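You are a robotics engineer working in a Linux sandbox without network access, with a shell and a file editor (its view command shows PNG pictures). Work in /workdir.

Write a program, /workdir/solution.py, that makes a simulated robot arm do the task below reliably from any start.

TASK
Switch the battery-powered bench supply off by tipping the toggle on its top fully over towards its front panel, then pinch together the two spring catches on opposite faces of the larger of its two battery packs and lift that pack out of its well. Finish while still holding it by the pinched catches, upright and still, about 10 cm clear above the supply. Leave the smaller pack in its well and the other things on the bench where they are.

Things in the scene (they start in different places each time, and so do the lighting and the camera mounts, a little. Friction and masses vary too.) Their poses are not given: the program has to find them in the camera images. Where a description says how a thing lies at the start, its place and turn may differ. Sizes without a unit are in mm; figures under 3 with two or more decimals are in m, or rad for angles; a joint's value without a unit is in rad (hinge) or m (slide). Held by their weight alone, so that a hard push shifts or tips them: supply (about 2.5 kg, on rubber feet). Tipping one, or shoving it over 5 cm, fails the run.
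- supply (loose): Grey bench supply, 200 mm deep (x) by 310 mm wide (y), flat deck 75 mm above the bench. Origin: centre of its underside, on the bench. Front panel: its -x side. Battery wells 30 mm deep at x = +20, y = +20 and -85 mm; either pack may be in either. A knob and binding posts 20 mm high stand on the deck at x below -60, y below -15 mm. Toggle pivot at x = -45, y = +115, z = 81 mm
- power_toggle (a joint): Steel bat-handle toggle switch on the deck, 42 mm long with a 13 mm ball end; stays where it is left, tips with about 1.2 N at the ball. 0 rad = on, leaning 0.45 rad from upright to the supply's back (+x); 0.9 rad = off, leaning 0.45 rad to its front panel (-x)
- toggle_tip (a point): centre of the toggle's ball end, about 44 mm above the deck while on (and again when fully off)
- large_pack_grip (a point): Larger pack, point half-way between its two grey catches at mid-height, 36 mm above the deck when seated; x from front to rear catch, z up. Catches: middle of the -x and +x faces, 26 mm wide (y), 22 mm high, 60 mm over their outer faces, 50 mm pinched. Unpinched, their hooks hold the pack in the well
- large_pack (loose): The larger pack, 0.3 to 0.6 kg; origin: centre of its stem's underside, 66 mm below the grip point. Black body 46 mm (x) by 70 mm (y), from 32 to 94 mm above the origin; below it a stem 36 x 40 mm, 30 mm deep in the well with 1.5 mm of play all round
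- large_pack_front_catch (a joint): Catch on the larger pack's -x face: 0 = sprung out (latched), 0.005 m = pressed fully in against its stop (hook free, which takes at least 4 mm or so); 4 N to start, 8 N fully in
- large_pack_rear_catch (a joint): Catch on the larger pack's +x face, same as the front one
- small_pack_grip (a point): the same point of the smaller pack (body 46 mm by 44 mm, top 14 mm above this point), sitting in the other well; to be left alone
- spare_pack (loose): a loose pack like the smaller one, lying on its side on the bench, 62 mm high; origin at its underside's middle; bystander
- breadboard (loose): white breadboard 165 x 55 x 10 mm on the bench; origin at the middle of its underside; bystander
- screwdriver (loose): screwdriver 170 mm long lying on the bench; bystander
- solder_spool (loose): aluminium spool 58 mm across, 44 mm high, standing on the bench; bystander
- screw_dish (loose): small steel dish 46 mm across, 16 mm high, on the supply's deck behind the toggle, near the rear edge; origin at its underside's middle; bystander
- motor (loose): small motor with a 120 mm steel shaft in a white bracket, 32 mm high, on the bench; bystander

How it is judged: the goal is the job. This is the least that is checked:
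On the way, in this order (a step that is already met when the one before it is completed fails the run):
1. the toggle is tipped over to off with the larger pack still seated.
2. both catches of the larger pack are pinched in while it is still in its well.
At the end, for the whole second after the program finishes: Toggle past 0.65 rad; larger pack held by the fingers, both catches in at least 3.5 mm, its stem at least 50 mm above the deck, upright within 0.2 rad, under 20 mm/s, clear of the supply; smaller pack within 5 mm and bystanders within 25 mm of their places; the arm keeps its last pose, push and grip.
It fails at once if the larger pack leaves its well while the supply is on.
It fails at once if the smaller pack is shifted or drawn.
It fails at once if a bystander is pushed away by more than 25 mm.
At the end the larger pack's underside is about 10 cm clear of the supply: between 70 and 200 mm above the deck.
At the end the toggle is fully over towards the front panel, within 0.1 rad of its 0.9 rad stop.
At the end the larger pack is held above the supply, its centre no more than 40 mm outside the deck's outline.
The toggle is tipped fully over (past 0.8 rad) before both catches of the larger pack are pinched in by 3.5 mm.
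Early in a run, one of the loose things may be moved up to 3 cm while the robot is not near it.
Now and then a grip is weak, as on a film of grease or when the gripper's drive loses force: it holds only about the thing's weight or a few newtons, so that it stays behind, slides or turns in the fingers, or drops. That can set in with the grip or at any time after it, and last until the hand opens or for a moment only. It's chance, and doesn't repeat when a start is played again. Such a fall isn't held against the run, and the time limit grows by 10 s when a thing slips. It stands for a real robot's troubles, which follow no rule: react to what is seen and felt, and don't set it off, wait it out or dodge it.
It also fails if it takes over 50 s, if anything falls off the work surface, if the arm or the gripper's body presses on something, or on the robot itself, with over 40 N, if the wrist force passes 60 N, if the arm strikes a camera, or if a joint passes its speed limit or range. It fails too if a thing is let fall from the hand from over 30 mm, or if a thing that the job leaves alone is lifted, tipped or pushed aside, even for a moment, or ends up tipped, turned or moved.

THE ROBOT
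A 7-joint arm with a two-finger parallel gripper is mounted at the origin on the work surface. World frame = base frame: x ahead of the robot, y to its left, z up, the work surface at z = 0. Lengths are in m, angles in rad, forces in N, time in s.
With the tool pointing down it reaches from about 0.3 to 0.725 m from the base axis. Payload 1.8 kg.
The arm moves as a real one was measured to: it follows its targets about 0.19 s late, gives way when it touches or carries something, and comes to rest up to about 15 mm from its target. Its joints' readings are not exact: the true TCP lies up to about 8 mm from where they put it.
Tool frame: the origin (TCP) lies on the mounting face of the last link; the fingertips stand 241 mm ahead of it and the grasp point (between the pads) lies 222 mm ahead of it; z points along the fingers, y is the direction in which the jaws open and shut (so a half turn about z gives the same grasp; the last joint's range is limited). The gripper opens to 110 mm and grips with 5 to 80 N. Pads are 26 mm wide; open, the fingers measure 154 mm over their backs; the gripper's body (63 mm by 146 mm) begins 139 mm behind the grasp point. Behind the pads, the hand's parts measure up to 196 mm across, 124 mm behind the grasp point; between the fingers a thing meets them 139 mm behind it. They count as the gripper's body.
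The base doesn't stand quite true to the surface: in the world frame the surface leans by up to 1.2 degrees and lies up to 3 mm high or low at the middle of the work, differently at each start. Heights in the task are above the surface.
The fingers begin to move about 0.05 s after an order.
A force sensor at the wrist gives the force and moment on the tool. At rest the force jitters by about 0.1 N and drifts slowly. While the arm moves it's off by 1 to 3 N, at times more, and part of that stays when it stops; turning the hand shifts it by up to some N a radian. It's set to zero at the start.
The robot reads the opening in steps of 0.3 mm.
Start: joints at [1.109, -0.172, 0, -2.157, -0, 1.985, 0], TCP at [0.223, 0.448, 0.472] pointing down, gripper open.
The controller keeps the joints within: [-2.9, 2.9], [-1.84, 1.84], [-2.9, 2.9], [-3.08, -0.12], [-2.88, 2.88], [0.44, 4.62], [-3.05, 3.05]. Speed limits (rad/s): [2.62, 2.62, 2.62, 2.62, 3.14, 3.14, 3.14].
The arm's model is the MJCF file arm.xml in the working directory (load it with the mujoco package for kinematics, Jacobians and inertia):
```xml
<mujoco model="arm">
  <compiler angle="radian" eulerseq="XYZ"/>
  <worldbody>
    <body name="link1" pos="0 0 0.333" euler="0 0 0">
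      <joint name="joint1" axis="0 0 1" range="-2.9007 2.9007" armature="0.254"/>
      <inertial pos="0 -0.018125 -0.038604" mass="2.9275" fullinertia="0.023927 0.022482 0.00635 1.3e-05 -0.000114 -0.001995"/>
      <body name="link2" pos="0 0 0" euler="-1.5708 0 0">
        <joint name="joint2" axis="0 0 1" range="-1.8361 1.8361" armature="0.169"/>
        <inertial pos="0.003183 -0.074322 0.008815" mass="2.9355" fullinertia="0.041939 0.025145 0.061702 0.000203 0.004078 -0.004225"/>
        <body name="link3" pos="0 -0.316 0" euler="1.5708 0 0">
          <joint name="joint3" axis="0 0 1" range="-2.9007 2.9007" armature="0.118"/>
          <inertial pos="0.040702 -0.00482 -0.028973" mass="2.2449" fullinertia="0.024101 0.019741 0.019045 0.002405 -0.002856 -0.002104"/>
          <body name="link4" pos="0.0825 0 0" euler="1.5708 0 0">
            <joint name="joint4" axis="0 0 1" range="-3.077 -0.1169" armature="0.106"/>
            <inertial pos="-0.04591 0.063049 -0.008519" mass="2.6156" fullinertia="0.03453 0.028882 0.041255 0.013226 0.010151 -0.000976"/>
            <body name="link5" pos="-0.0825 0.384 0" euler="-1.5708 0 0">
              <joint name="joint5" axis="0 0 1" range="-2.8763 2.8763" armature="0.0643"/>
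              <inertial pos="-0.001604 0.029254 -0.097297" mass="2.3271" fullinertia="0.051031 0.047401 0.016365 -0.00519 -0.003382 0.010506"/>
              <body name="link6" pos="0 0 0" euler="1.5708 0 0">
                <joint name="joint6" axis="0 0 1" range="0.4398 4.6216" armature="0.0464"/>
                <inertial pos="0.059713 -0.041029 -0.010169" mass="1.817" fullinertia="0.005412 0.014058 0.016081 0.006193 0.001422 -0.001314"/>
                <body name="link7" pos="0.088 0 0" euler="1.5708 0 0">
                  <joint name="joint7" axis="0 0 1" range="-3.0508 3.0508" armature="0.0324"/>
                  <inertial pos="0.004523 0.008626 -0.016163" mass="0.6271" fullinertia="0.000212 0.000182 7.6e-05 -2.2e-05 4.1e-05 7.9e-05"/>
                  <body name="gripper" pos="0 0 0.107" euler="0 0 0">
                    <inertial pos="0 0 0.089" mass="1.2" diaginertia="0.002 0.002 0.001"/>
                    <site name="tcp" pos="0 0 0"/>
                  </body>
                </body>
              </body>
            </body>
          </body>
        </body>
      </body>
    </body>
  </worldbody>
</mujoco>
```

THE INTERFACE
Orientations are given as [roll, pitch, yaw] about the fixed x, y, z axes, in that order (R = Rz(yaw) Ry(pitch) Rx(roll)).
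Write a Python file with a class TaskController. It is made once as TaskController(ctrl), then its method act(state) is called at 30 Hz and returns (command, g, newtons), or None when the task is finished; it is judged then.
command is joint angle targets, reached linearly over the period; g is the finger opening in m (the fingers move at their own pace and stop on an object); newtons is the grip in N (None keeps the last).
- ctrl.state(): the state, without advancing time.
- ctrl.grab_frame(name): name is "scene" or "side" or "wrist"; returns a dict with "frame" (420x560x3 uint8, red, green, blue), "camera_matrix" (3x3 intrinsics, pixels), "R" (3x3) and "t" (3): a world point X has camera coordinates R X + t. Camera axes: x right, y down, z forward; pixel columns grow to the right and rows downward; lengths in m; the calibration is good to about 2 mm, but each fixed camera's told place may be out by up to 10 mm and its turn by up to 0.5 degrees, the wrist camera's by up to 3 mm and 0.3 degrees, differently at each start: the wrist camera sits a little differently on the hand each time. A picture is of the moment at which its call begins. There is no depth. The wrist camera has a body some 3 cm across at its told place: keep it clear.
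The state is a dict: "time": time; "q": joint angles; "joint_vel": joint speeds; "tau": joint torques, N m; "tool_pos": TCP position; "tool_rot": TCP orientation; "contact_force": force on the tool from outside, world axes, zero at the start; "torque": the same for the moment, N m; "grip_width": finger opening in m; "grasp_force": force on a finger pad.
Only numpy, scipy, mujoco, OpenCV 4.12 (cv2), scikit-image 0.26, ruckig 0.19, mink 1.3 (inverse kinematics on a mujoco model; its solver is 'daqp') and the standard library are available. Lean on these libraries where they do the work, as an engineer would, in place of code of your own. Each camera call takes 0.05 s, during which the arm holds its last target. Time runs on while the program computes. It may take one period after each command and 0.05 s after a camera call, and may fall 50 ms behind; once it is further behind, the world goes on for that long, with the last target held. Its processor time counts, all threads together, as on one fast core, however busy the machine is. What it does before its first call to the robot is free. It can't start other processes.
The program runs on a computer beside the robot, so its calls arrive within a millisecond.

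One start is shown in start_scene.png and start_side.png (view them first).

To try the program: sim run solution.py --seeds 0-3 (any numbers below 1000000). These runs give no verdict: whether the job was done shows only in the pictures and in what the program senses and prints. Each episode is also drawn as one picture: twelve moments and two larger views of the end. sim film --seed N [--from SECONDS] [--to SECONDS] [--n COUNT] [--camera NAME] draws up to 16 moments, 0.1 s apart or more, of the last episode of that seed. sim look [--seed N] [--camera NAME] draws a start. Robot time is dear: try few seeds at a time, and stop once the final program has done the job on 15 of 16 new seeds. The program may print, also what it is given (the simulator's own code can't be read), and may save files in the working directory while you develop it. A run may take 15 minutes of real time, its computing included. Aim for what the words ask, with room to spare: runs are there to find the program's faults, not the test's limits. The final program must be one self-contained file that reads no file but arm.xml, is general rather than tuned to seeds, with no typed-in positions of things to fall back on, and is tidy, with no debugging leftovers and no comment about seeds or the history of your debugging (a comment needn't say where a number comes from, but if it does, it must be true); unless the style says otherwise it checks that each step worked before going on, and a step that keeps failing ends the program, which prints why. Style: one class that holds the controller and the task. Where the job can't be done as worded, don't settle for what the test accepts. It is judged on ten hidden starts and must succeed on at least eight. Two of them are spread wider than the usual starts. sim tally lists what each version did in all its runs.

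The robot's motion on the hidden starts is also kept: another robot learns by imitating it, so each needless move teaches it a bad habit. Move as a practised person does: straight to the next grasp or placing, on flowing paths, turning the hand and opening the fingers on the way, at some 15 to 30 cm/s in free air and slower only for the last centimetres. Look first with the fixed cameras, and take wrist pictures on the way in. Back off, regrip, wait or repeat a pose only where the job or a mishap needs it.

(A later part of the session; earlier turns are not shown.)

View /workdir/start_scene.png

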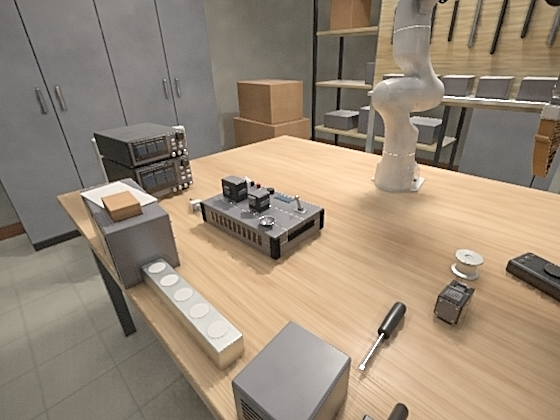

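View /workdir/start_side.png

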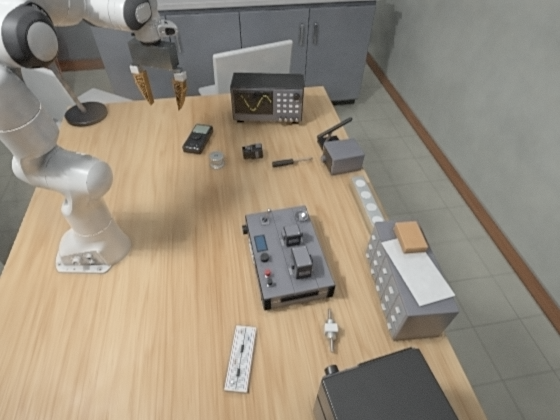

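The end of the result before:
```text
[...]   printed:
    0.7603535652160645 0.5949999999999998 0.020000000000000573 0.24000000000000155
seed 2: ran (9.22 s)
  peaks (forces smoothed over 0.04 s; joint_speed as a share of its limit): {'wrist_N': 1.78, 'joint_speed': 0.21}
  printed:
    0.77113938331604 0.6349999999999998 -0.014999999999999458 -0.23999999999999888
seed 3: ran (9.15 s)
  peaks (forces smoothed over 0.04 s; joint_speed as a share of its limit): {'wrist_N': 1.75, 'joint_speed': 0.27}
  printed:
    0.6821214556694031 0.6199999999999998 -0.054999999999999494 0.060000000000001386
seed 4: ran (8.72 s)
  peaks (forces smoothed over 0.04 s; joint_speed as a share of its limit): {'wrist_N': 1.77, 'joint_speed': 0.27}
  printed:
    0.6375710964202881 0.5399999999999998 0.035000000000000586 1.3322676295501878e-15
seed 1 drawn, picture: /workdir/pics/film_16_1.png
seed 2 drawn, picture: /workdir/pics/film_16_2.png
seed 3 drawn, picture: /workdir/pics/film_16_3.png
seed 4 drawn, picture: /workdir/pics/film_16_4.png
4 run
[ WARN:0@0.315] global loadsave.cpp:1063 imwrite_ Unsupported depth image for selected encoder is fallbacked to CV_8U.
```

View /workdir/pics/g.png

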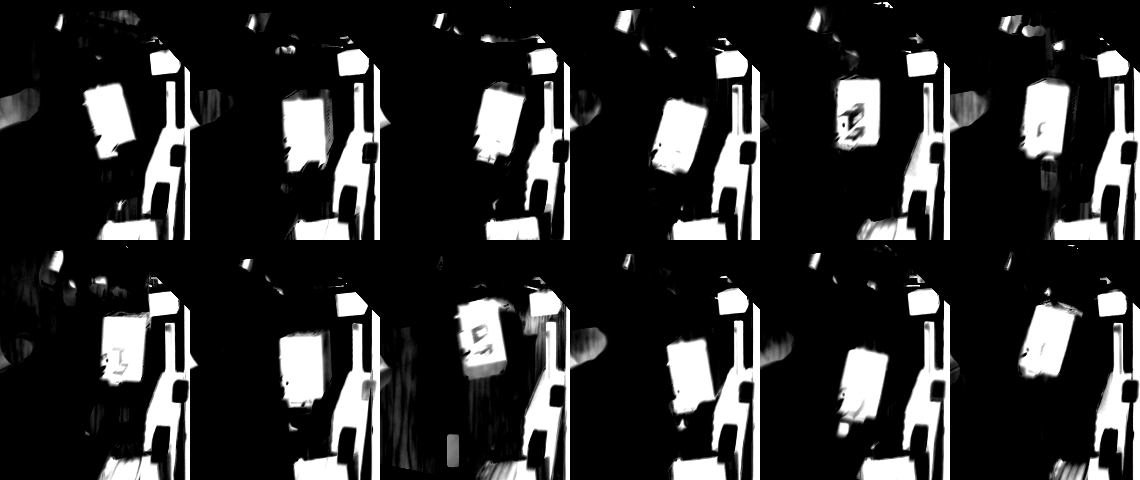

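```bash
cd /workdir; cat > dev/v.py <<'E'
import pickle,glob,cv2,numpy as np
from scipy.spatial.transform import Rotation as Ro
np.set_printoptions(precision=4,suppress=True,linewidth=200)
D=[pickle.load(open(f,'rb')) for f in sorted(glob.glob('data/fly_*'))]
cv2.imwrite('pics/w.png',np.vstack([np.hstack([d['fr'][k][1]['frame'] for d in D[:3]]) for k in (1,2,3,4)])[...,::-1])
cv2.imwrite('pics/w2.png',cv2.resize(np.vstack([np.hstack([d['fr'][k][1]['frame'] for d in D[2:]]) for k in (3,5,6)]),None,fx=1.5,fy=1.5,interpolation=cv2.INTER_CUBIC)[...,::-1])
for d in D:
  for st,f in d['fr']:
    Rt=Ro.from_euler('xyz',st['tool_rot']).as_matrix()
    print(round(st['time'],2),Rt.T@(-f['R'].T@f['t']-st['tool_pos']),Ro.from_matrix(Rt.T@f['R'].T).as_rotvec())
for d in D[:2]:
  for st,q,p in d['log'][::5]:
    Rt=Ro.from_euler('xyz',st['tool_rot']).as_matrix()
    print(round(st['time'],2),p,np.round((st['tool_pos']+Rt[:,2]*.222-p[:3])*1e3,1),np.round((st['q']-q)*1e3,1),st['contact_force'].round(1),round(st['grip_width'],4))
E
python dev/v.py
```

View /workdir/pics/w.png

View /workdir/pics/w2.png

```text
1.23 [0.08  0.017 0.02 ] [-0.1878 -0.19    1.5639]
1.62 [0.08  0.017 0.02 ] [-0.1878 -0.19    1.5639]
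2.0 [0.08  0.017 0.02 ] [-0.1878 -0.19    1.5639]
2.68 [0.08  0.017 0.02 ] [-0.1878 -0.19    1.5639]
4.17 [0.08  0.017 0.02 ] [-0.1878 -0.19    1.5639]
5.75 [0.08  0.017 0.02 ] [-0.1878 -0.19    1.5639]
7.37 [0.08  0.017 0.02 ] [-0.1878 -0.19    1.5639]
1.23 [0.08  0.017 0.02 ] [-0.1878 -0.19    1.5639]
1.62 [0.08  0.017 0.02 ] [-0.1878 -0.19    1.5639]
2.0 [0.08  0.017 0.02 ] [-0.1878 -0.19    1.5639]
2.82 [0.08  0.017 0.02 ] [-0.1878 -0.19    1.5639]
4.3 [0.08  0.017 0.02 ] [-0.1878 -0.19    1.5639]
5.88 [0.08  0.017 0.02 ] [-0.1878 -0.19    1.5639]
7.5 [0.08  0.017 0.02 ] [-0.1878 -0.19    1.5639]
1.23 [0.08  0.017 0.02 ] [-0.1878 -0.19    1.5639]
1.62 [0.08  0.017 0.02 ] [-0.1878 -0.19    1.5639]
2.0 [0.08  0.017 0.02 ] [-0.1878 -0.19    1.5639]
3.12 [0.08  0.017 0.02 ] [-0.1878 -0.19    1.5639]
4.6 [0.08  0.017 0.02 ] [-0.1878 -0.19    1.5639]
6.18 [0.08  0.017 0.02 ] [-0.1878 -0.19    1.5639]
7.8 [0.08  0.017 0.02 ] [-0.1878 -0.19    1.5639]
1.23 [0.08  0.017 0.02 ] [-0.1878 -0.19    1.5639]
1.62 [0.08  0.017 0.02 ] [-0.1878 -0.19    1.5639]
2.0 [0.08  0.017 0.02 ] [-0.1878 -0.19    1.5639]
3.12 [0.08  0.017 0.02 ] [-0.1878 -0.19    1.5639]
4.6 [0.08  0.017 0.02 ] [-0.1878 -0.19    1.5639]
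6.25 [0.08  0.017 0.02 ] [-0.1878 -0.19    1.5639]
7.87 [0.08  0.017 0.02 ] [-0.1878 -0.19    1.5639]
0.0 [0.2226 0.4473 0.2496 1.1091] [-0.2 -0.3  0. ] [ 0.   0.4  0.   0.8  0.  -1.8  0.1] [0. 0. 0.] 0.1105
0.27 [0.2266 0.4433 0.2488 1.1277] [-4.2  3.6  0.7] [ 3.1  5.2  7.3  7.8  1.4 -4.2 28.4] [0.1 0.1 0. ] 0.0928
0.43 [0.2449 0.4249 0.2479 1.1736] [-21.8  20.5   0.4] [ 19.6  27.1  36.3  30.6   8.4  -7.7 110. ] [-0.8  0.8  0.2] 0.09
0.6 [0.275  0.3923 0.2471 1.2204] [-40.9  43.9  -1.8] [ 44.7  61.   66.3  60.3  23.5 -10.9 169.8] [-1.1  1.1 -0. ] 0.09
0.77 [0.3068 0.3556 0.2462 1.2672] [-43.   54.3  -3.9] [ 51.   76.4  78.4  69.3  34.2 -12.8 187.6] [-0.6  1.5  0.1] 0.09
0.93 [0.3387 0.3189 0.2453 1.314 ] [-38.1  52.6  -3.3] [ 45.8  64.4  78.3  55.2  38.4 -13.8 185.1] [ 0.6  0.8 -0.3] 0.09
1.1 [0.3705 0.2823 0.2444 1.3608] [-37.1  49.6  -1.7] [ 43.3  38.9  77.6  31.   37.8 -14.7 185. ] [0.9 0.2 0.7] 0.09
1.32 [0.4024 0.2456 0.2436 1.4076] [-30.5  37.2  -1.1] [ 35.9   9.7  57.8   4.4  26.6 -15.9 150.3] [ 1.5  0.1 -0.2] 0.09
1.48 [0.4342 0.2089 0.2427 1.4544] [-40.6  42.8  -2. ] [ 45.4 -19.5  67.  -26.4  20.  -16.6 184.3] [ 0.6  0.1 -1.7] 0.09
1.7 [0.4648 0.1753 0.2418 1.5012] [-41.1  34.3  -1.8] [ 48.7 -59.5  43.9 -61.9   0.9 -10.5 162.1] [ 0.2 -0.5 -0.5] 0.09
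1.87 [0.4848 0.1552 0.2409 1.5476] [-37.3  24.   -0.3] [ 48.9 -78.4  20.7 -74.1 -15.8  -8.8 158.5] [ 1.1 -0.3 -0.4] 0.09
2.08 [0.4899 0.1501 0.2401 1.5705] [-16.7   0.8  -0.2] [ 20.7 -44.8  -4.  -40.6 -21.4  -8.4  69.5] [ 1.5 -1.1  0.4] 0.09
2.25 [0.49   0.15   0.24   1.5708] [-9.2 -5.3 -2.1] [  9.1 -21.5  -6.9 -22.8 -19.1  -8.6  30.4] [ 0.7 -0.5 -0.2] 0.09
2.42 [0.49   0.15   0.24   1.5708] [-7.8 -5.  -3.3] [  9.1 -13.5  -6.8 -17.9 -17.4  -8.6  22.3] [ 0.4 -0.3 -0.2] 0.09
2.58 [0.49   0.15   0.24   1.5708] [-7.6 -4.9 -3.2] [  9.1 -13.   -6.8 -17.1 -17.3  -8.6  20.6] [ 0.6 -0.1  0.1] 0.09
2.8 [0.49   0.15   0.2395 1.5708] [-7.4 -4.9 -2.5] [  9.3 -13.4  -6.9 -15.7 -17.5  -9.8  20.3] [ 0.4 -0.1  0.3] 0.09
2.97 [0.49   0.15   0.2307 1.5708] [-7.4 -4.8  6.3] [ 13.1 -20.8  -8.4   0.3 -20.6 -32.5  22.8] [0.3 0.1 0.3] 0.09
3.13 [0.49   0.15   0.2085 1.5708] [-6.2 -3.9 26.4] [ 25.8 -37.8 -15.5  37.  -28.4 -82.6  29.8] [0.2 0.3 1.3] 0.09
3.3 [0.49   0.15   0.1844 1.5708] [-4.3 -1.8 35.9] [  41.7  -48.1  -28.3   52.2  -34.4 -103.4   35.7] [1.  0.  1.5] 0.09
3.47 [0.49   0.15   0.1715 1.5708] [-4.1 -2.4 22.9] [ 44.1 -33.7 -35.5  32.6 -30.2 -74.4  31.6] [ 0.9 -0.4 -0.8] 0.09
3.63 [0.49   0.15   0.17   1.5708] [-4.8 -3.9  3.4] [ 31.8  -5.9 -27.9   8.9 -20.6 -32.9  23.6] [ 0.7  0.  -1.3] 0.09
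3.8 [0.49   0.15   0.17   1.5708] [-4.6 -4.3 -2.8] [ 25.2   5.3 -22.4   3.5 -17.1 -20.2  20.9] [ 0.4 -0.1 -0.3] 0.09
3.97 [0.49   0.15   0.17   1.5708] [-4.  -4.2 -2.7] [ 23.6   5.3 -21.2   3.5 -16.5 -18.3  20.5] [ 0.5 -0.1  0.1] 0.09
4.13 [0.49   0.15   0.17   1.5708] [-3.9 -4.3 -2.6] [ 23.2   5.3 -21.1   3.5 -16.4 -18.   20.3] [ 0.6 -0.2  0. ] 0.09
4.35 [0.4923 0.1477 0.1723 1.5708] [-6.2 -1.9 -4.9] [ 26.6   3.5 -18.8  -4.7 -17.3 -11.4  26.6] [ 0.3 -0.1 -0. ] 0.09
4.52 [0.5056 0.1327 0.1806 1.5708] [-19.   12.2 -13.1] [ 50.3 -13.6  -9.3 -45.5 -25.9  14.2  64.9] [-0.2  0.4 -0.4] 0.09
4.68 [0.5239 0.1044 0.1895 1.5708] [-28.7  33.1 -16.2] [ 77.7 -39.4   5.1 -84.7 -35.3  42.6 109.6] [ 0.2  0.4 -1. ] 0.09
4.85 [0.5421 0.0753 0.1983 1.5708] [-28.4  40.  -14.3] [  86.3  -64.1    6.  -110.3  -42.9   65.9  122.1] [0.9 0.8 0.9] 0.09
5.02 [0.5567 0.0583 0.2069 1.5708] [-24.3  24.5 -12.7] [  75.   -73.2  -14.1 -118.1  -43.2   71.1   92. ] [ 0.7 -0.8 -0.1] 0.09
5.18 [0.56   0.055  0.21   1.5708] [-11.6   2.9  -7. ] [ 34.9 -48.6 -19.2 -76.9 -28.4  52.4  41.5] [ 1.1 -1.4  0.1] 0.09
5.35 [0.56   0.055  0.21   1.5708] [-2.9 -5.3 -2.5] [ 17.  -26.  -19.3 -40.1 -19.3  34.4  19.3] [ 0.7 -1.1  0.1] 0.09
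5.52 [0.56   0.055  0.21   1.5708] [-1.3 -3.4 -3. ] [ 16.8 -16.6 -16.2 -30.3 -17.   30.   18.2] [ 0.8  0.  -0.3] 0.09
5.68 [0.56   0.055  0.21   1.5708] [-1.4 -2.2 -4. ] [ 16.8 -13.8 -13.9 -29.4 -16.6  29.6  18.2] [ 0.4  0.1 -0.1] 0.09
5.9 [0.56   0.0538 0.2089 1.5708] [-1.4 -1.  -2.8] [ 18.4 -14.4 -13.3 -26.9 -17.   26.4  20.5] [ 0.5 -0.3  0.1] 0.09
6.07 [0.56   0.042  0.2052 1.5708] [-1.4 10.7  0.9] [ 30.2 -14.7  -4.3 -17.2 -17.8  16.6  41.9] [ 0.4  0.  -0.1] 0.09
6.23 [0.56   0.0149 0.2014 1.5708] [-1.2 32.3  3.2] [ 46.7 -11.7  17.9  -6.3 -19.    6.4  80.2] [0.4 0.8 0.1] 0.09
6.4 [ 0.56   -0.0174  0.1977  1.5708] [-0.5 43.3  4.2] [ 57.6 -10.6  28.   -0.9 -22.7  -2.6 102.7] [1.  0.5 0.2] 0.09
6.57 [ 0.56   -0.0413  0.1939  1.5708] [-1.1 32.8  4.8] [ 52.6 -13.2  14.9  -1.  -25.2 -10.6  88.6] [ 0.9  0.1 -0.1] 0.09
6.73 [ 0.56   -0.0496  0.1904  1.5708] [-3.5 10.6  5.3] [ 28.7 -13.7  -2.3   0.5 -23.1 -18.4  49.7] [ 0.3 -0.4 -0.1] 0.09
6.9 [ 0.56   -0.05    0.19    1.5708] [-5.6 -2.4  2.8] [  7.7  -9.   -6.3  -0.1 -18.4 -19.4  22.7] [ 0.8 -1.  -0.1] 0.09
7.07 [ 0.56   -0.05    0.19    1.5708] [-6.2 -3.   0.8] [  5.9  -5.   -6.1  -0.3 -16.1 -19.3  18.7] [ 0.3 -0.3  0.1] 0.09
7.23 [ 0.56   -0.05    0.19    1.5708] [-6.4 -2.9  0.1] [  5.9  -3.7  -6.1  -0.3 -15.6 -19.4  18.1] [ 0.8 -0.1 -0. ] 0.09
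0.0 [0.2226 0.4473 0.2496 1.1091] [-0.2 -0.3  0. ] [ 0.   0.4  0.   0.8  0.  -1.8  0.1] [0. 0. 0.] 0.1105
0.27 [0.2266 0.4433 0.2489 1.1288] [-4.2  3.6  0.7] [ 3.   5.2  7.3  7.7  1.4 -4.1 29.4] [-0.   0.2  0. ] 0.0928
0.43 [0.2449 0.4249 0.2481 1.1912] [-21.8  20.5   0.3] [ 18.2  27.2  37.7  30.5   8.7  -7.4 126.2] [-0.9  0.6 -0. ] 0.09
0.6 [0.2752 0.3923 0.2472 1.2589] [-41.1  44.   -1.9] [ 42.   60.7  69.3  59.6  24.3 -10.4 195.4] [-1.2  1.6 -0.1] 0.09
0.77 [0.3075 0.3556 0.2464 1.3267] [-43.4  54.4  -3.9] [ 47.8  75.6  82.2  67.9  35.2 -12.1 215.6] [ 0.   1.7 -0.5] 0.09
0.93 [0.3397 0.3189 0.2456 1.3945] [-38.5  52.7  -3.4] [ 42.1  63.2  82.3  53.4  39.5 -12.9 213.5] [-0.1  0.5 -0.4] 0.09
1.1 [0.372  0.2823 0.2448 1.4622] [-37.5  49.6  -1.8] [ 39.5  37.6  81.5  28.9  38.7 -13.5 213.5] [-0.3  0.2 -0.1] 0.09
1.32 [0.4042 0.2456 0.244  1.53  ] [-30.9  37.2  -1.3] [ 33.4   8.3  60.3   2.1  26.9 -14.5 172.8] [ 1.1 -0.1  1.2] 0.09
1.48 [0.4364 0.2089 0.2432 1.5978] [-41.4  42.7  -2.4] [ 43.7 -22.1  68.7 -30.3  19.1 -15.  212.1] [0.7 1.  0.2] 0.09
1.7 [0.4687 0.1723 0.2424 1.6656] [-43.1  37.2  -1.9] [ 52.2 -62.8  46.8 -65.3  -0.4 -10.  191.6] [-0.1  0.2 -0.4] 0.09
1.87 [0.4986 0.1403 0.2415 1.7333] [-48.   37.1  -0.3] [  75.6 -101.7   27.2  -96.7  -28.8   -6.9  225.3] [-0.1  1.   1.7] 0.09
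2.08 [0.5158 0.1232 0.2407 1.7941] [-30.7  14.1   0.5] [ 60.2 -83.7  -8.  -77.5 -41.9  -3.6 150.9] [1.8 0.7 0.2] 0.09
2.25 [0.5191 0.1198 0.24   1.8108] [-16.4  -0.4  -0.7] [ 31.5 -46.6 -16.  -45.  -29.3  -4.4  77.2] [ 1.8  0.3 -0.2] 0.09
2.42 [0.5191 0.1198 0.24   1.8108] [-9.1 -4.9 -3. ] [ 18.  -20.5 -16.2 -24.8 -19.3  -4.4  30.9] [1.  0.4 0.1] 0.09
2.58 [0.5191 0.1198 0.24   1.8108] [-7.5 -4.2 -3.8] [ 17.7 -12.9 -15.6 -19.3 -17.   -4.4  22. ] [ 0.5  1.2 -0. ] 0.09
2.75 [0.5191 0.1198 0.24   1.8108] [-7.2 -4.  -3.5] [ 17.7 -12.7 -15.4 -18.3 -16.8  -4.4  20.2] [ 0.6  0.9 -0. ] 0.09
2.97 [0.5191 0.1198 0.2388 1.8108] [-7.1 -4.  -2.1] [ 18.4 -13.6 -15.8 -15.8 -17.3  -7.4  20.1] [ 0.4  1.  -0.1] 0.09
3.13 [0.5191 0.1198 0.227  1.8108] [-7.1 -3.9  9.6] [ 25.5 -23.2 -20.6   5.3 -21.9 -37.   23.7] [0.1 0.9 0.4] 0.09
3.3 [0.5191 0.1198 0.2033 1.8108] [-6.3 -3.2 29.7] [ 43.5 -39.7 -34.6  41.8 -30.2 -88.3  30.6] [0.2 0.7 1. ] 0.09
3.47 [0.5191 0.1198 0.1805 1.8108] [-4.6 -2.1 35. ] [ 55.4 -45.4 -46.2  49.6 -33.7 -99.8  33.7] [0.8 1.  0.8] 0.09
3.63 [0.5191 0.1198 0.1707 1.8108] [-4.8 -2.5 18.6] [ 47.  -26.  -40.9  26.5 -26.8 -64.6  28.5] [ 0.9  0.9 -1.1] 0.09
3.8 [0.5191 0.1198 0.17   1.8108] [-5.5 -3.6  0.7] [ 30.7  -0.5 -27.2   6.5 -18.2 -28.6  22.1] [ 1.   0.9 -1.1] 0.09
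3.97 [0.5191 0.1198 0.17   1.8108] [-5.2 -3.9 -3.1] [ 24.2   6.3 -21.6   3.6 -16.  -20.6  20.3] [0.7 0.9 0.3] 0.09
4.13 [0.5191 0.1198 0.17   1.8108] [-4.6 -4.  -2.9] [ 22.9   6.3 -20.8   3.6 -15.5 -18.8  19.8] [ 0.6  0.9 -0.2] 0.09
4.3 [0.5191 0.1198 0.17   1.8108] [-4.6 -4.  -3. ] [ 22.7   6.3 -20.7   3.6 -15.5 -18.6  19.8] [ 0.3  1.  -0. ] 0.09
4.52 [0.5231 0.1158 0.1737 1.8108] [-8.5 -0.  -6.7] [ 30.3   1.6 -18.9 -11.9 -17.9  -7.5  30.4] [ 0.6  1.  -0.1] 0.09
4.68 [0.5413 0.0993 0.1827 1.8108] [-25.5  14.9 -14.8] [ 73.4 -33.7 -25.9 -74.2 -34.4  24.7  74. ] [ 0.2  1.6 -0.8] 0.09
4.85 [0.5702 0.0779 0.1918 1.8108] [-41.7  26.7 -15.6] [ 133.4  -97.7  -58.5 -157.   -53.2   67.5  106.6] [ 0.2  1.8 -0.2] 0.09
5.02 [0.5964 0.0571 0.2009 1.8108] [-42.8  25.9 -11.5] [ 145.9 -126.9  -75.5 -192.3  -49.8   90.6   97.5] [-0.   0.4  0.9] 0.09
5.18 [0.6084 0.0454 0.2087 1.8108] [-27.4  13.2  -8.8] [  97.5  -93.3  -56.9 -149.3  -32.6   81.4   61. ] [1.  0.4 1. ] 0.09
5.35 [0.6097 0.0442 0.21   1.8108] [-9.4 -2.4 -4.8] [ 40.3 -42.1 -33.3 -73.6 -19.5  50.6  26. ] [ 1.3 -0.7  0.3] 0.09
5.52 [0.6097 0.0442 0.21   1.8108] [-2.4 -6.  -3.8] [ 20.9 -17.8 -22.5 -38.4 -15.2  34.4  16.3] [1.1 0.4 0.3] 0.09
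5.68 [0.6097 0.0442 0.21   1.8108] [-1.8 -3.1 -4.1] [ 20.3 -12.9 -17.5 -31.7 -14.8  30.   16.3] [ 0.6  1.1 -0.2] 0.09
5.85 [0.6097 0.0442 0.21   1.8108] [-1.9 -2.2 -3.9] [ 20.3 -12.8 -16.  -30.9 -14.8  28.6  16.3] [0.6 0.8 0.1] 0.09
6.07 [0.6117 0.0419 0.2082 1.8108] [-3.9  0.2 -2. ] [ 28.1 -19.9 -19.3 -35.4 -16.7  26.3  21.4] [ 0.4  0.8 -0.1] 0.09
6.23 [0.6166 0.0268 0.2044 1.8108] [-8.5 14.1  1.5] [ 56.1 -34.2 -22.9 -45.4 -21.   22.3  48. ] [0.3 1.7 0. ] 0.09
6.4 [ 0.6214 -0.0021  0.2006  1.8108] [-11.2  33.8   2.9] [ 84.3 -41.8 -18.4 -51.2 -24.8  19.   81.6] [0.4 2.5 0.4] 0.09
6.57 [ 0.6263 -0.0331  0.1967  1.8108] [-12.4  39.7   2.6] [ 95.5 -46.6 -20.4 -58.6 -26.6  17.8  91.7] [0.3 1.9 0. ] 0.09
6.73 [ 0.6312 -0.0528  0.1929  1.8108] [-13.3  25.6   2.4] [ 80.6 -48.9 -30.2 -63.8 -24.1  17.4  68.5] [ 0.3 -0.4  0.5] 0.09
6.9 [ 0.6346 -0.0578  0.1901  1.8108] [-12.8   3.2   1.7] [ 49.2 -41.  -36.9 -56.5 -18.4  16.   31.5] [ 0.6 -0.5 -0.4] 0.09
7.07 [ 0.6346 -0.0578  0.19    1.8108] [-8.9 -6.  -1.8] [ 22.3 -22.8 -25.5 -39.4 -14.7  16.   15.2] [ 0.8 -0.2 -0.2] 0.09
7.23 [ 0.6346 -0.0578  0.19    1.8108] [-6.5 -3.6 -3.7] [ 19.  -14.1 -18.3 -31.3 -14.1  16.   14.8] [ 0.7  0.7 -0.3] 0.09
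7.4 [ 0.6346 -0.0578  0.19    1.8108] [-5.5 -1.4 -3.5] [ 19.  -12.9 -14.8 -29.  -14.1  16.   14.8] [0.8 0.9 0.1] 0.09
```

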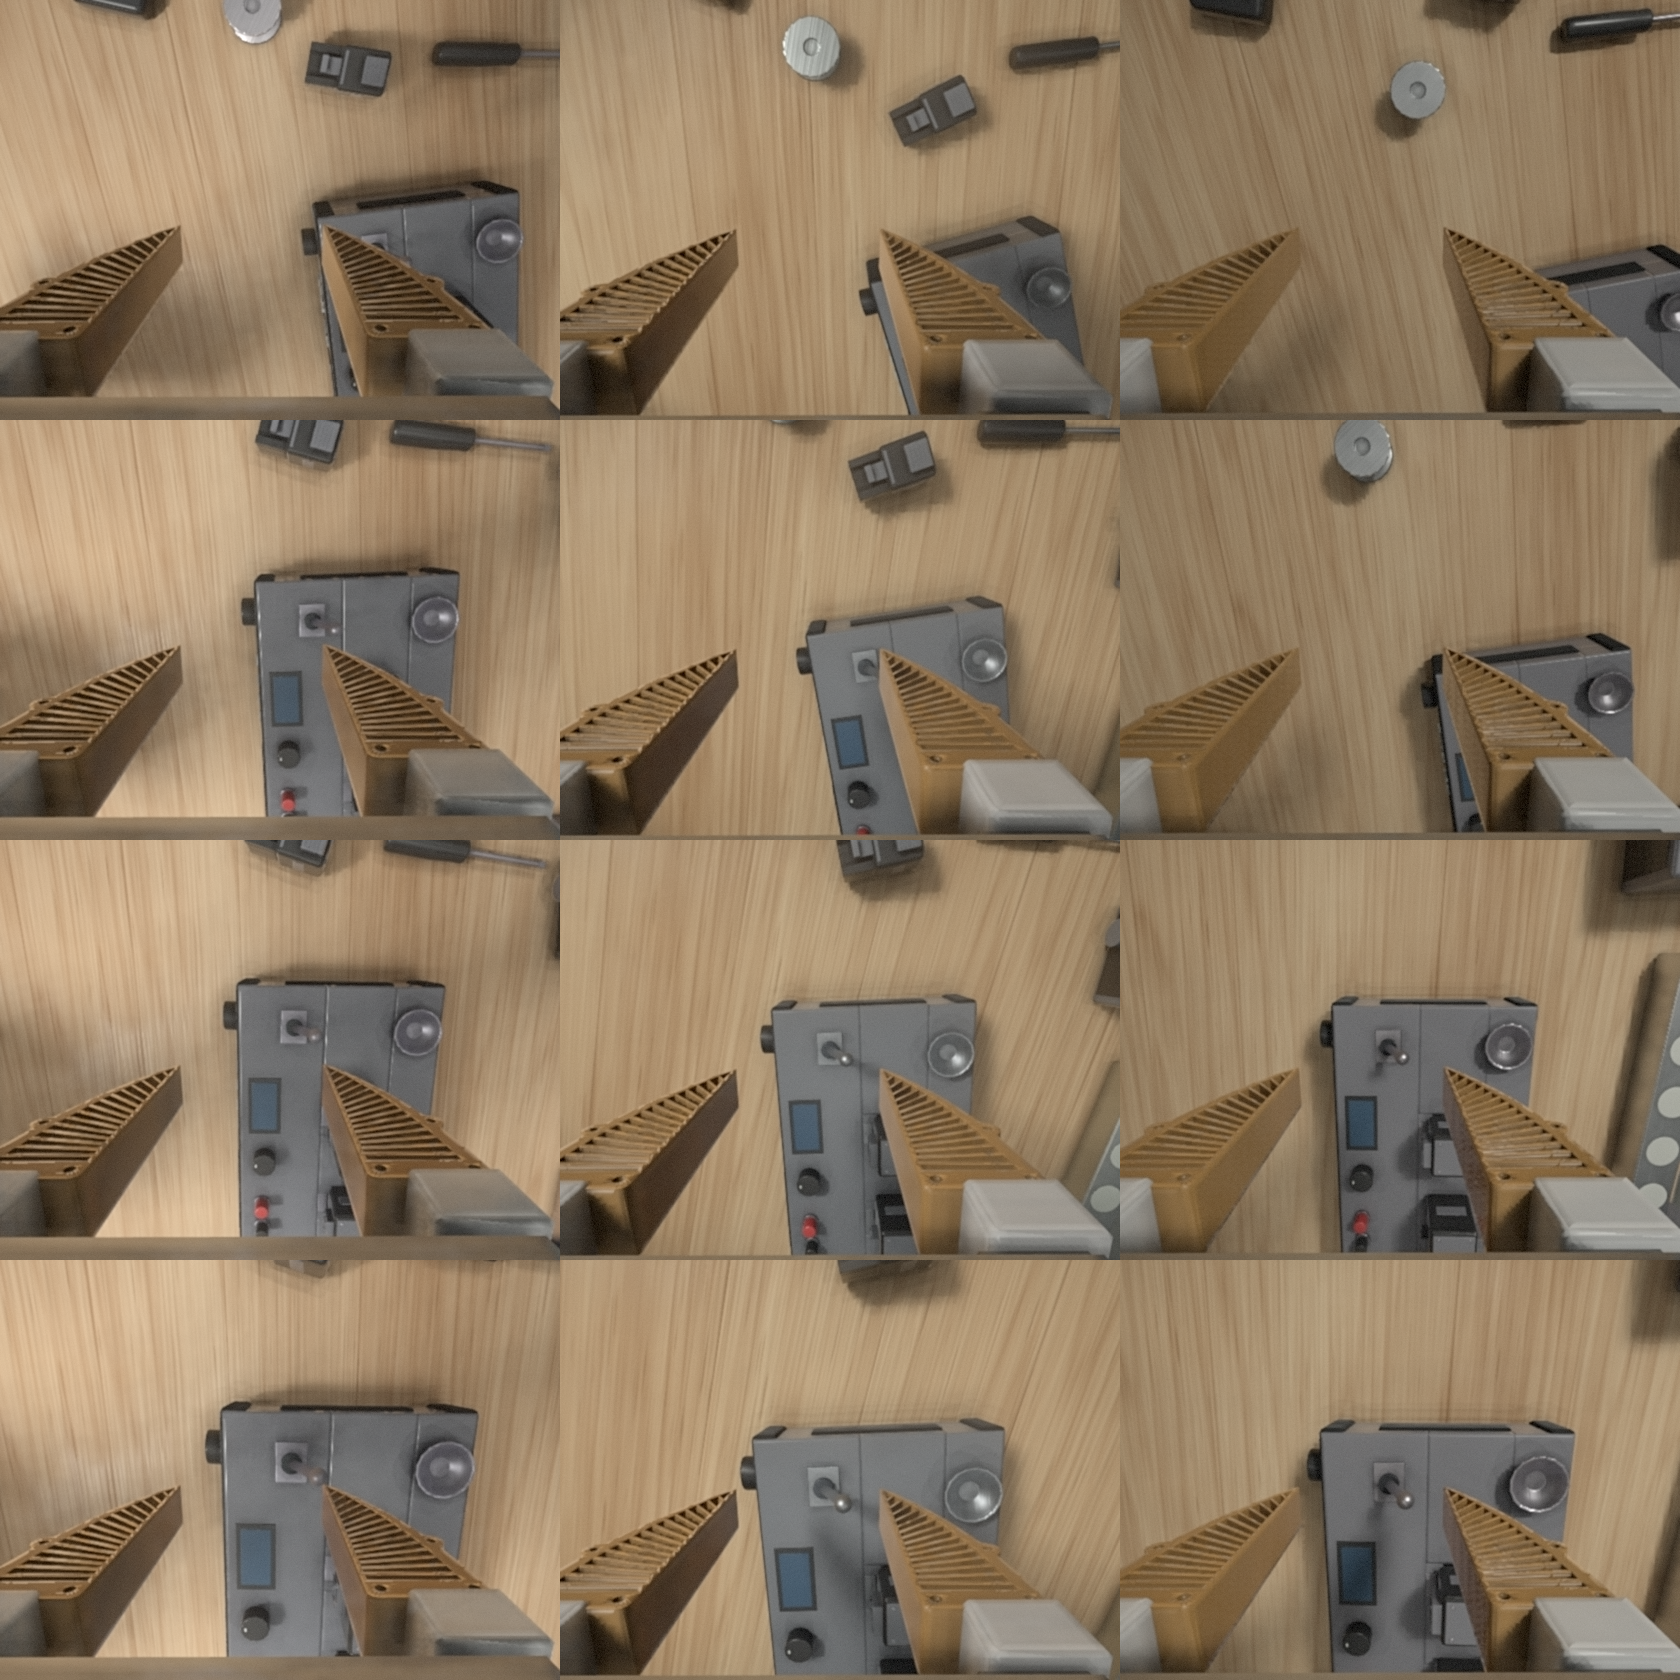

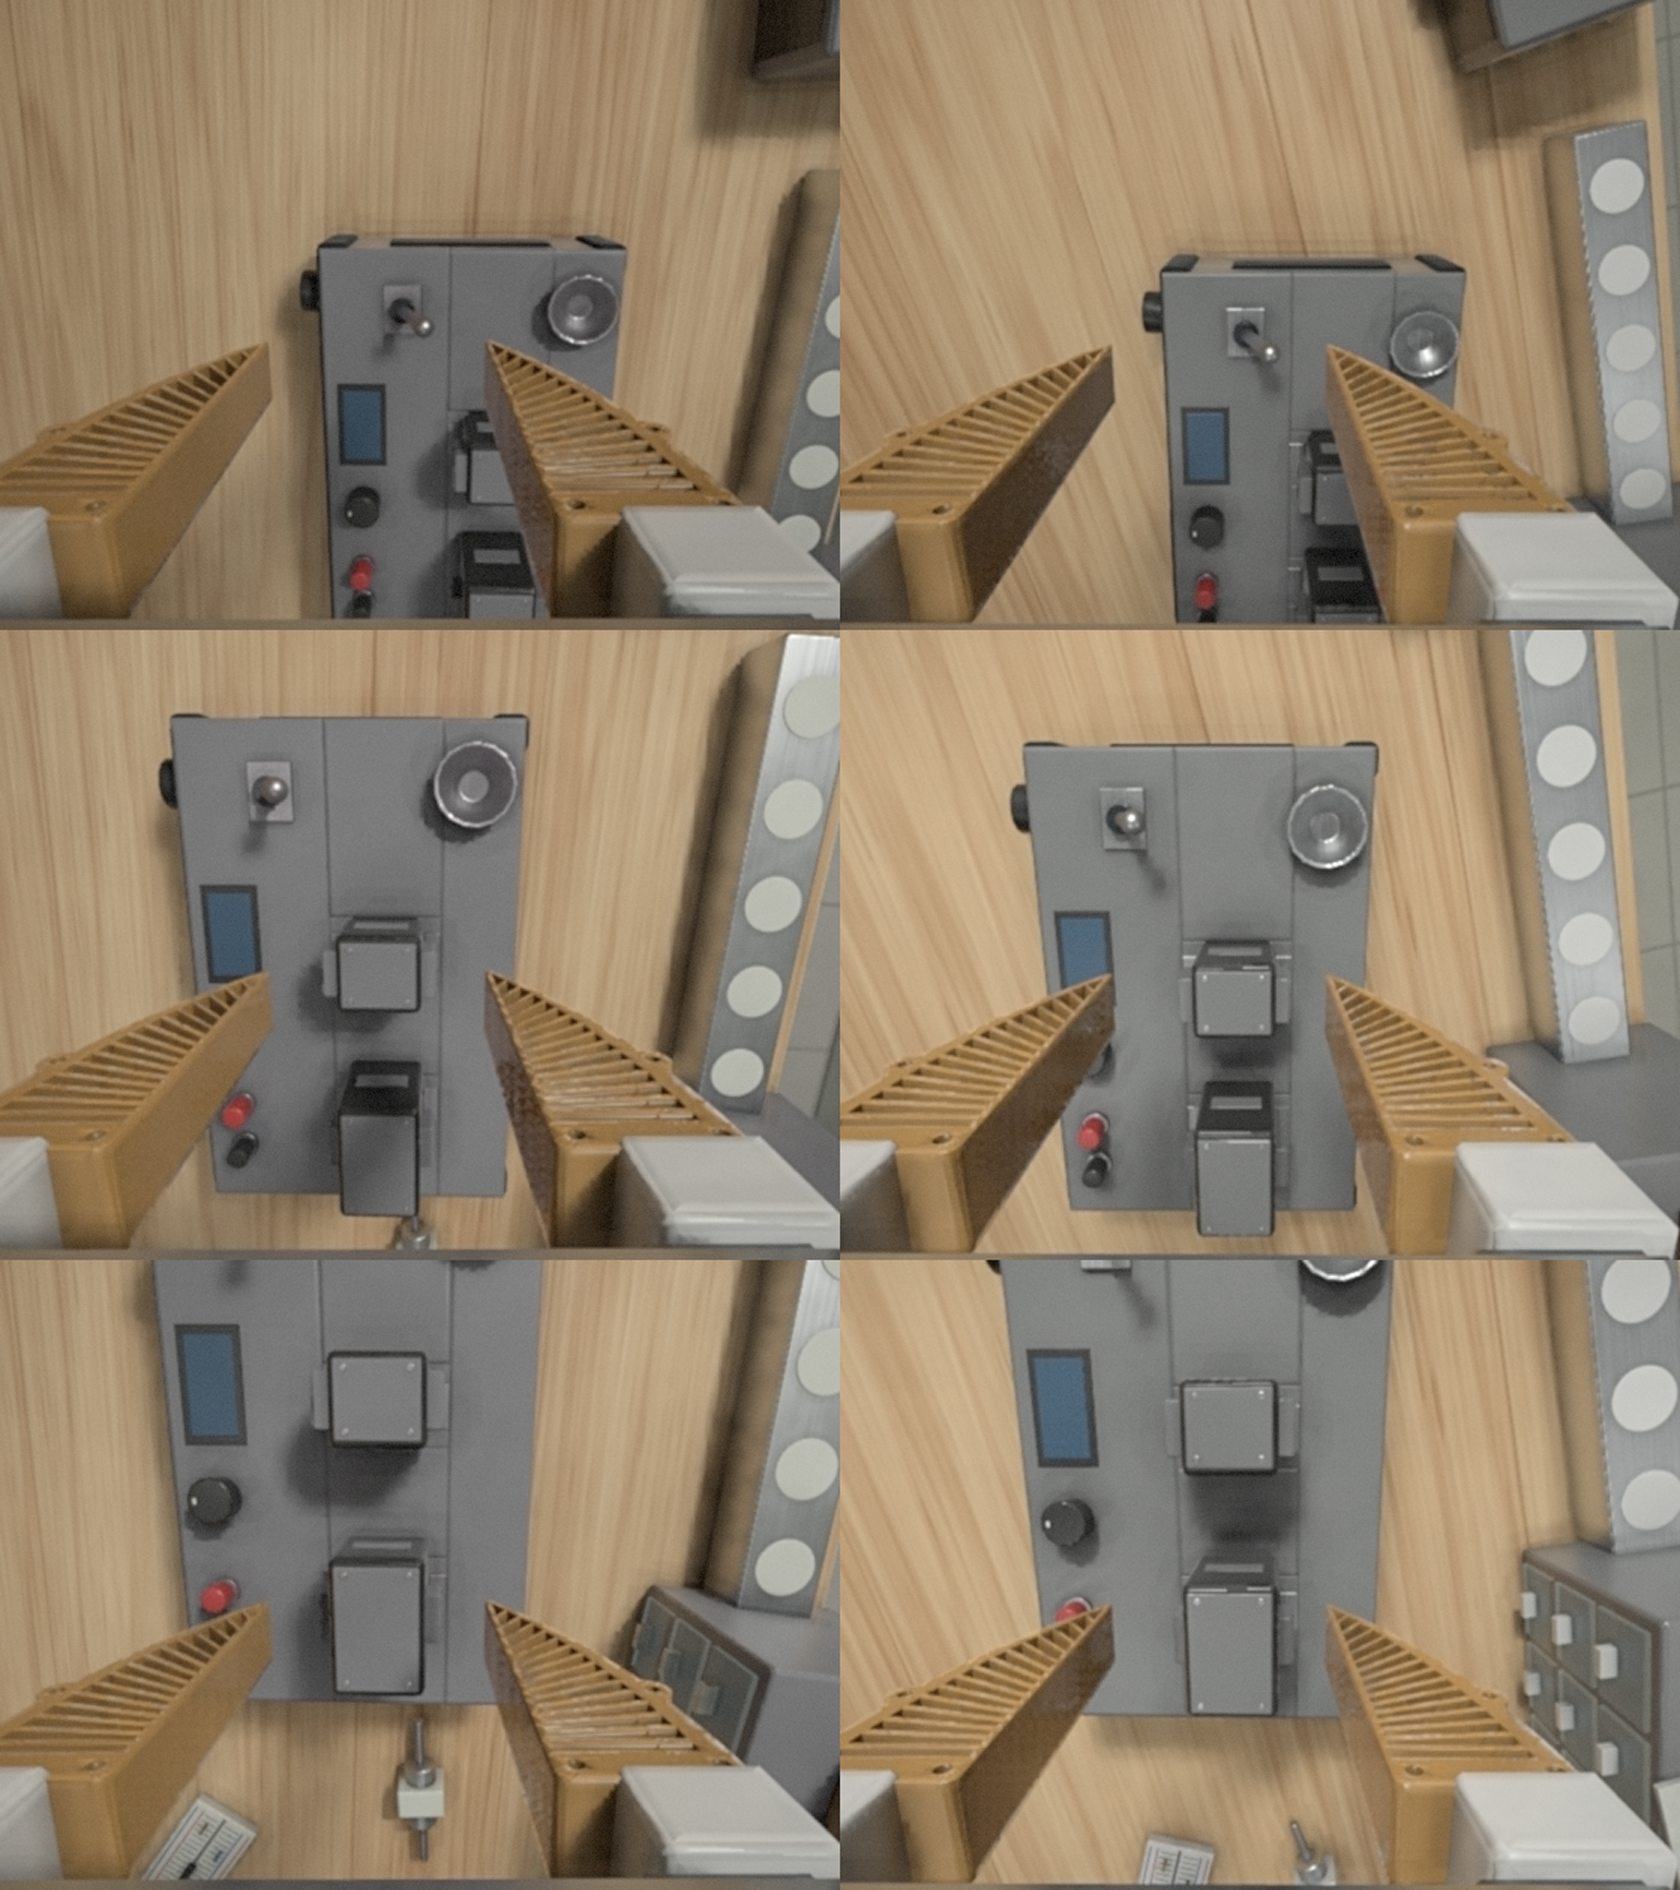

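```bash
cd /workdir; python -c "import matplotlib" ; cat > dev/idn.py <<'E'
import pickle,glob,numpy as np,mujoco
np.set_printoptions(precision=4,suppress=True,linewidth=200)
D=[pickle.load(open(f,'rb')) for f in sorted(glob.glob('data/fly_*'))]
m=mujoco.MjModel.from_xml_path('arm.xml'); md=mujoco.MjData(m)
for d in D:
  L=d['log']; t=np.array([l[0]['time'] for l in L]); q=np.array([l[0]['q'] for l in L]); v=np.array([l[0]['joint_vel'] for l in L]); c=np.array([l[1] for l in L]); tau=np.array([l[0]['tau'] for l in L])
  e=c[:-1]-q[1:]; v1=v[1:]; a=np.gradient(v,t,axis=0)[1:]
  G=[]
  for qq in q[1:]:
    md.qpos=qq; mujoco.mj_forward(m,md); G.append(md.qfrc_bias.copy())
  tn=tau[1:]-np.array(G)
  for j in range(7):
    k=abs(v1[:,j])>.015
    A=np.c_[v1[k,j],np.sign(v1[k,j]),a[k,j],np.ones(k.sum())]
    x=np.linalg.lstsq(A,e[k,j],rcond=None)[0]
    B=np.c_[e[:,j],v1[:,j],np.ones(len(e))]; y=np.linalg.lstsq(B,tn[:,j],rcond=None)[0]
    print(j,k.sum(),x,(A@x-e[k,j]).std().round(4),y,(B@y-tn[:,j]).std().round(2))
  print()
E
python dev/idn.py
```

```text
0 118 [ 0.1129  0.0109  0.0153 -0.0109] 0.0062 [ 88.6596 -11.09     0.775 ] 0.79
1 123 [ 0.2162  0.0172  0.0282 -0.0073] 0.0092 [34.901  -3.5478 -0.3464] 0.54
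2 94 [0.1774 0.007  0.0155 0.0117] 0.0038 [100.4241 -15.6047  -0.6531] 0.77
3 99 [0.2055 0.0194 0.0183 0.0074] 0.0092 [36.2588 -7.1733  0.6208] 0.48
4 94 [0.2004 0.0128 0.0132 0.0041] 0.0021 [44.9017 -6.921  -0.1613] 0.18
5 54 [ 0.1853  0.0239  0.0153 -0.0066] 0.0051 [22.9882 -3.4512  0.2905] 0.31
6 132 [ 0.1714  0.0122  0.014  -0.0122] 0.0052 [ 3.0405 -0.49   -0.2313] 0.05

0 130 [ 0.1698  0.0098  0.0164 -0.0098] 0.0097 [ 58.3736 -10.2427   0.1049] 0.89
1 129 [ 0.2195  0.0186  0.0283 -0.0049] 0.0093 [31.9647 -4.1025 -0.4654] 0.57
2 118 [0.1821 0.0075 0.0166 0.013 ] 0.0039 [54.1831 -6.7861 -0.3401] 0.95
3 137 [0.2097 0.021  0.02   0.0096] 0.0084 [32.0799 -6.5971  0.7651] 0.48
4 111 [0.1999 0.0123 0.0149 0.0035] 0.0022 [39.3653 -5.2104 -0.0974] 0.24
5 54 [ 0.192   0.0241  0.015  -0.0079] 0.0046 [19.822  -2.6632  0.3556] 0.3
6 136 [ 0.1811  0.0104  0.0129 -0.0104] 0.0067 [ 3.1987 -0.5235 -0.2205] 0.06

0 141 [ 0.1715  0.0099  0.016  -0.0099] 0.0092 [ 74.4737 -13.273    0.3831] 0.71
1 135 [ 0.2344  0.0171  0.0281 -0.005 ] 0.0097 [30.9136 -4.8129 -1.2859] 0.6
2 138 [0.1808 0.0074 0.0169 0.0124] 0.0038 [40.4897 -5.3222 -0.1377] 0.99
3 140 [0.2113 0.022  0.0192 0.0105] 0.0082 [30.0202 -6.2269  0.4755] 0.46
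4 112 [0.1991 0.0121 0.0152 0.0033] 0.0024 [38.5091 -5.5995 -0.0835] 0.25
5 50 [ 0.1929  0.0235  0.0141 -0.0084] 0.0045 [17.3262 -1.8025  0.2105] 0.3
6 140 [ 0.181   0.0099  0.0141 -0.0099] 0.0071 [ 2.9263 -0.4604 -0.2255] 0.05

0 133 [ 0.1686  0.0073  0.0149 -0.0073] 0.0097 [ 76.9774 -12.8388  -0.1556] 0.94
1 103 [ 0.2434  0.0156  0.0274 -0.0056] 0.0114 [39.3012 -7.7062 -1.0572] 0.74
2 112 [0.165  0.0088 0.0162 0.0101] 0.0034 [ 77.0662 -11.2237  -0.8953] 0.96
3 146 [0.2223 0.0218 0.0148 0.0111] 0.0077 [29.1117 -6.134   0.5133] 0.47
4 90 [0.2166 0.0108 0.0158 0.0035] 0.0018 [44.6322 -7.2204 -0.1169] 0.23
5 74 [ 0.1619  0.0284  0.0138 -0.0066] 0.0041 [20.8973 -2.3137  0.1984] 0.33
6 126 [ 0.1768  0.0104  0.0151 -0.0104] 0.0064 [ 2.5483 -0.3896 -0.2374] 0.05

Traceback (most recent call last):
  File "<string>", line 1, in <module>
    import matplotlib
ModuleNotFoundError: No module named 'matplotlib'
```

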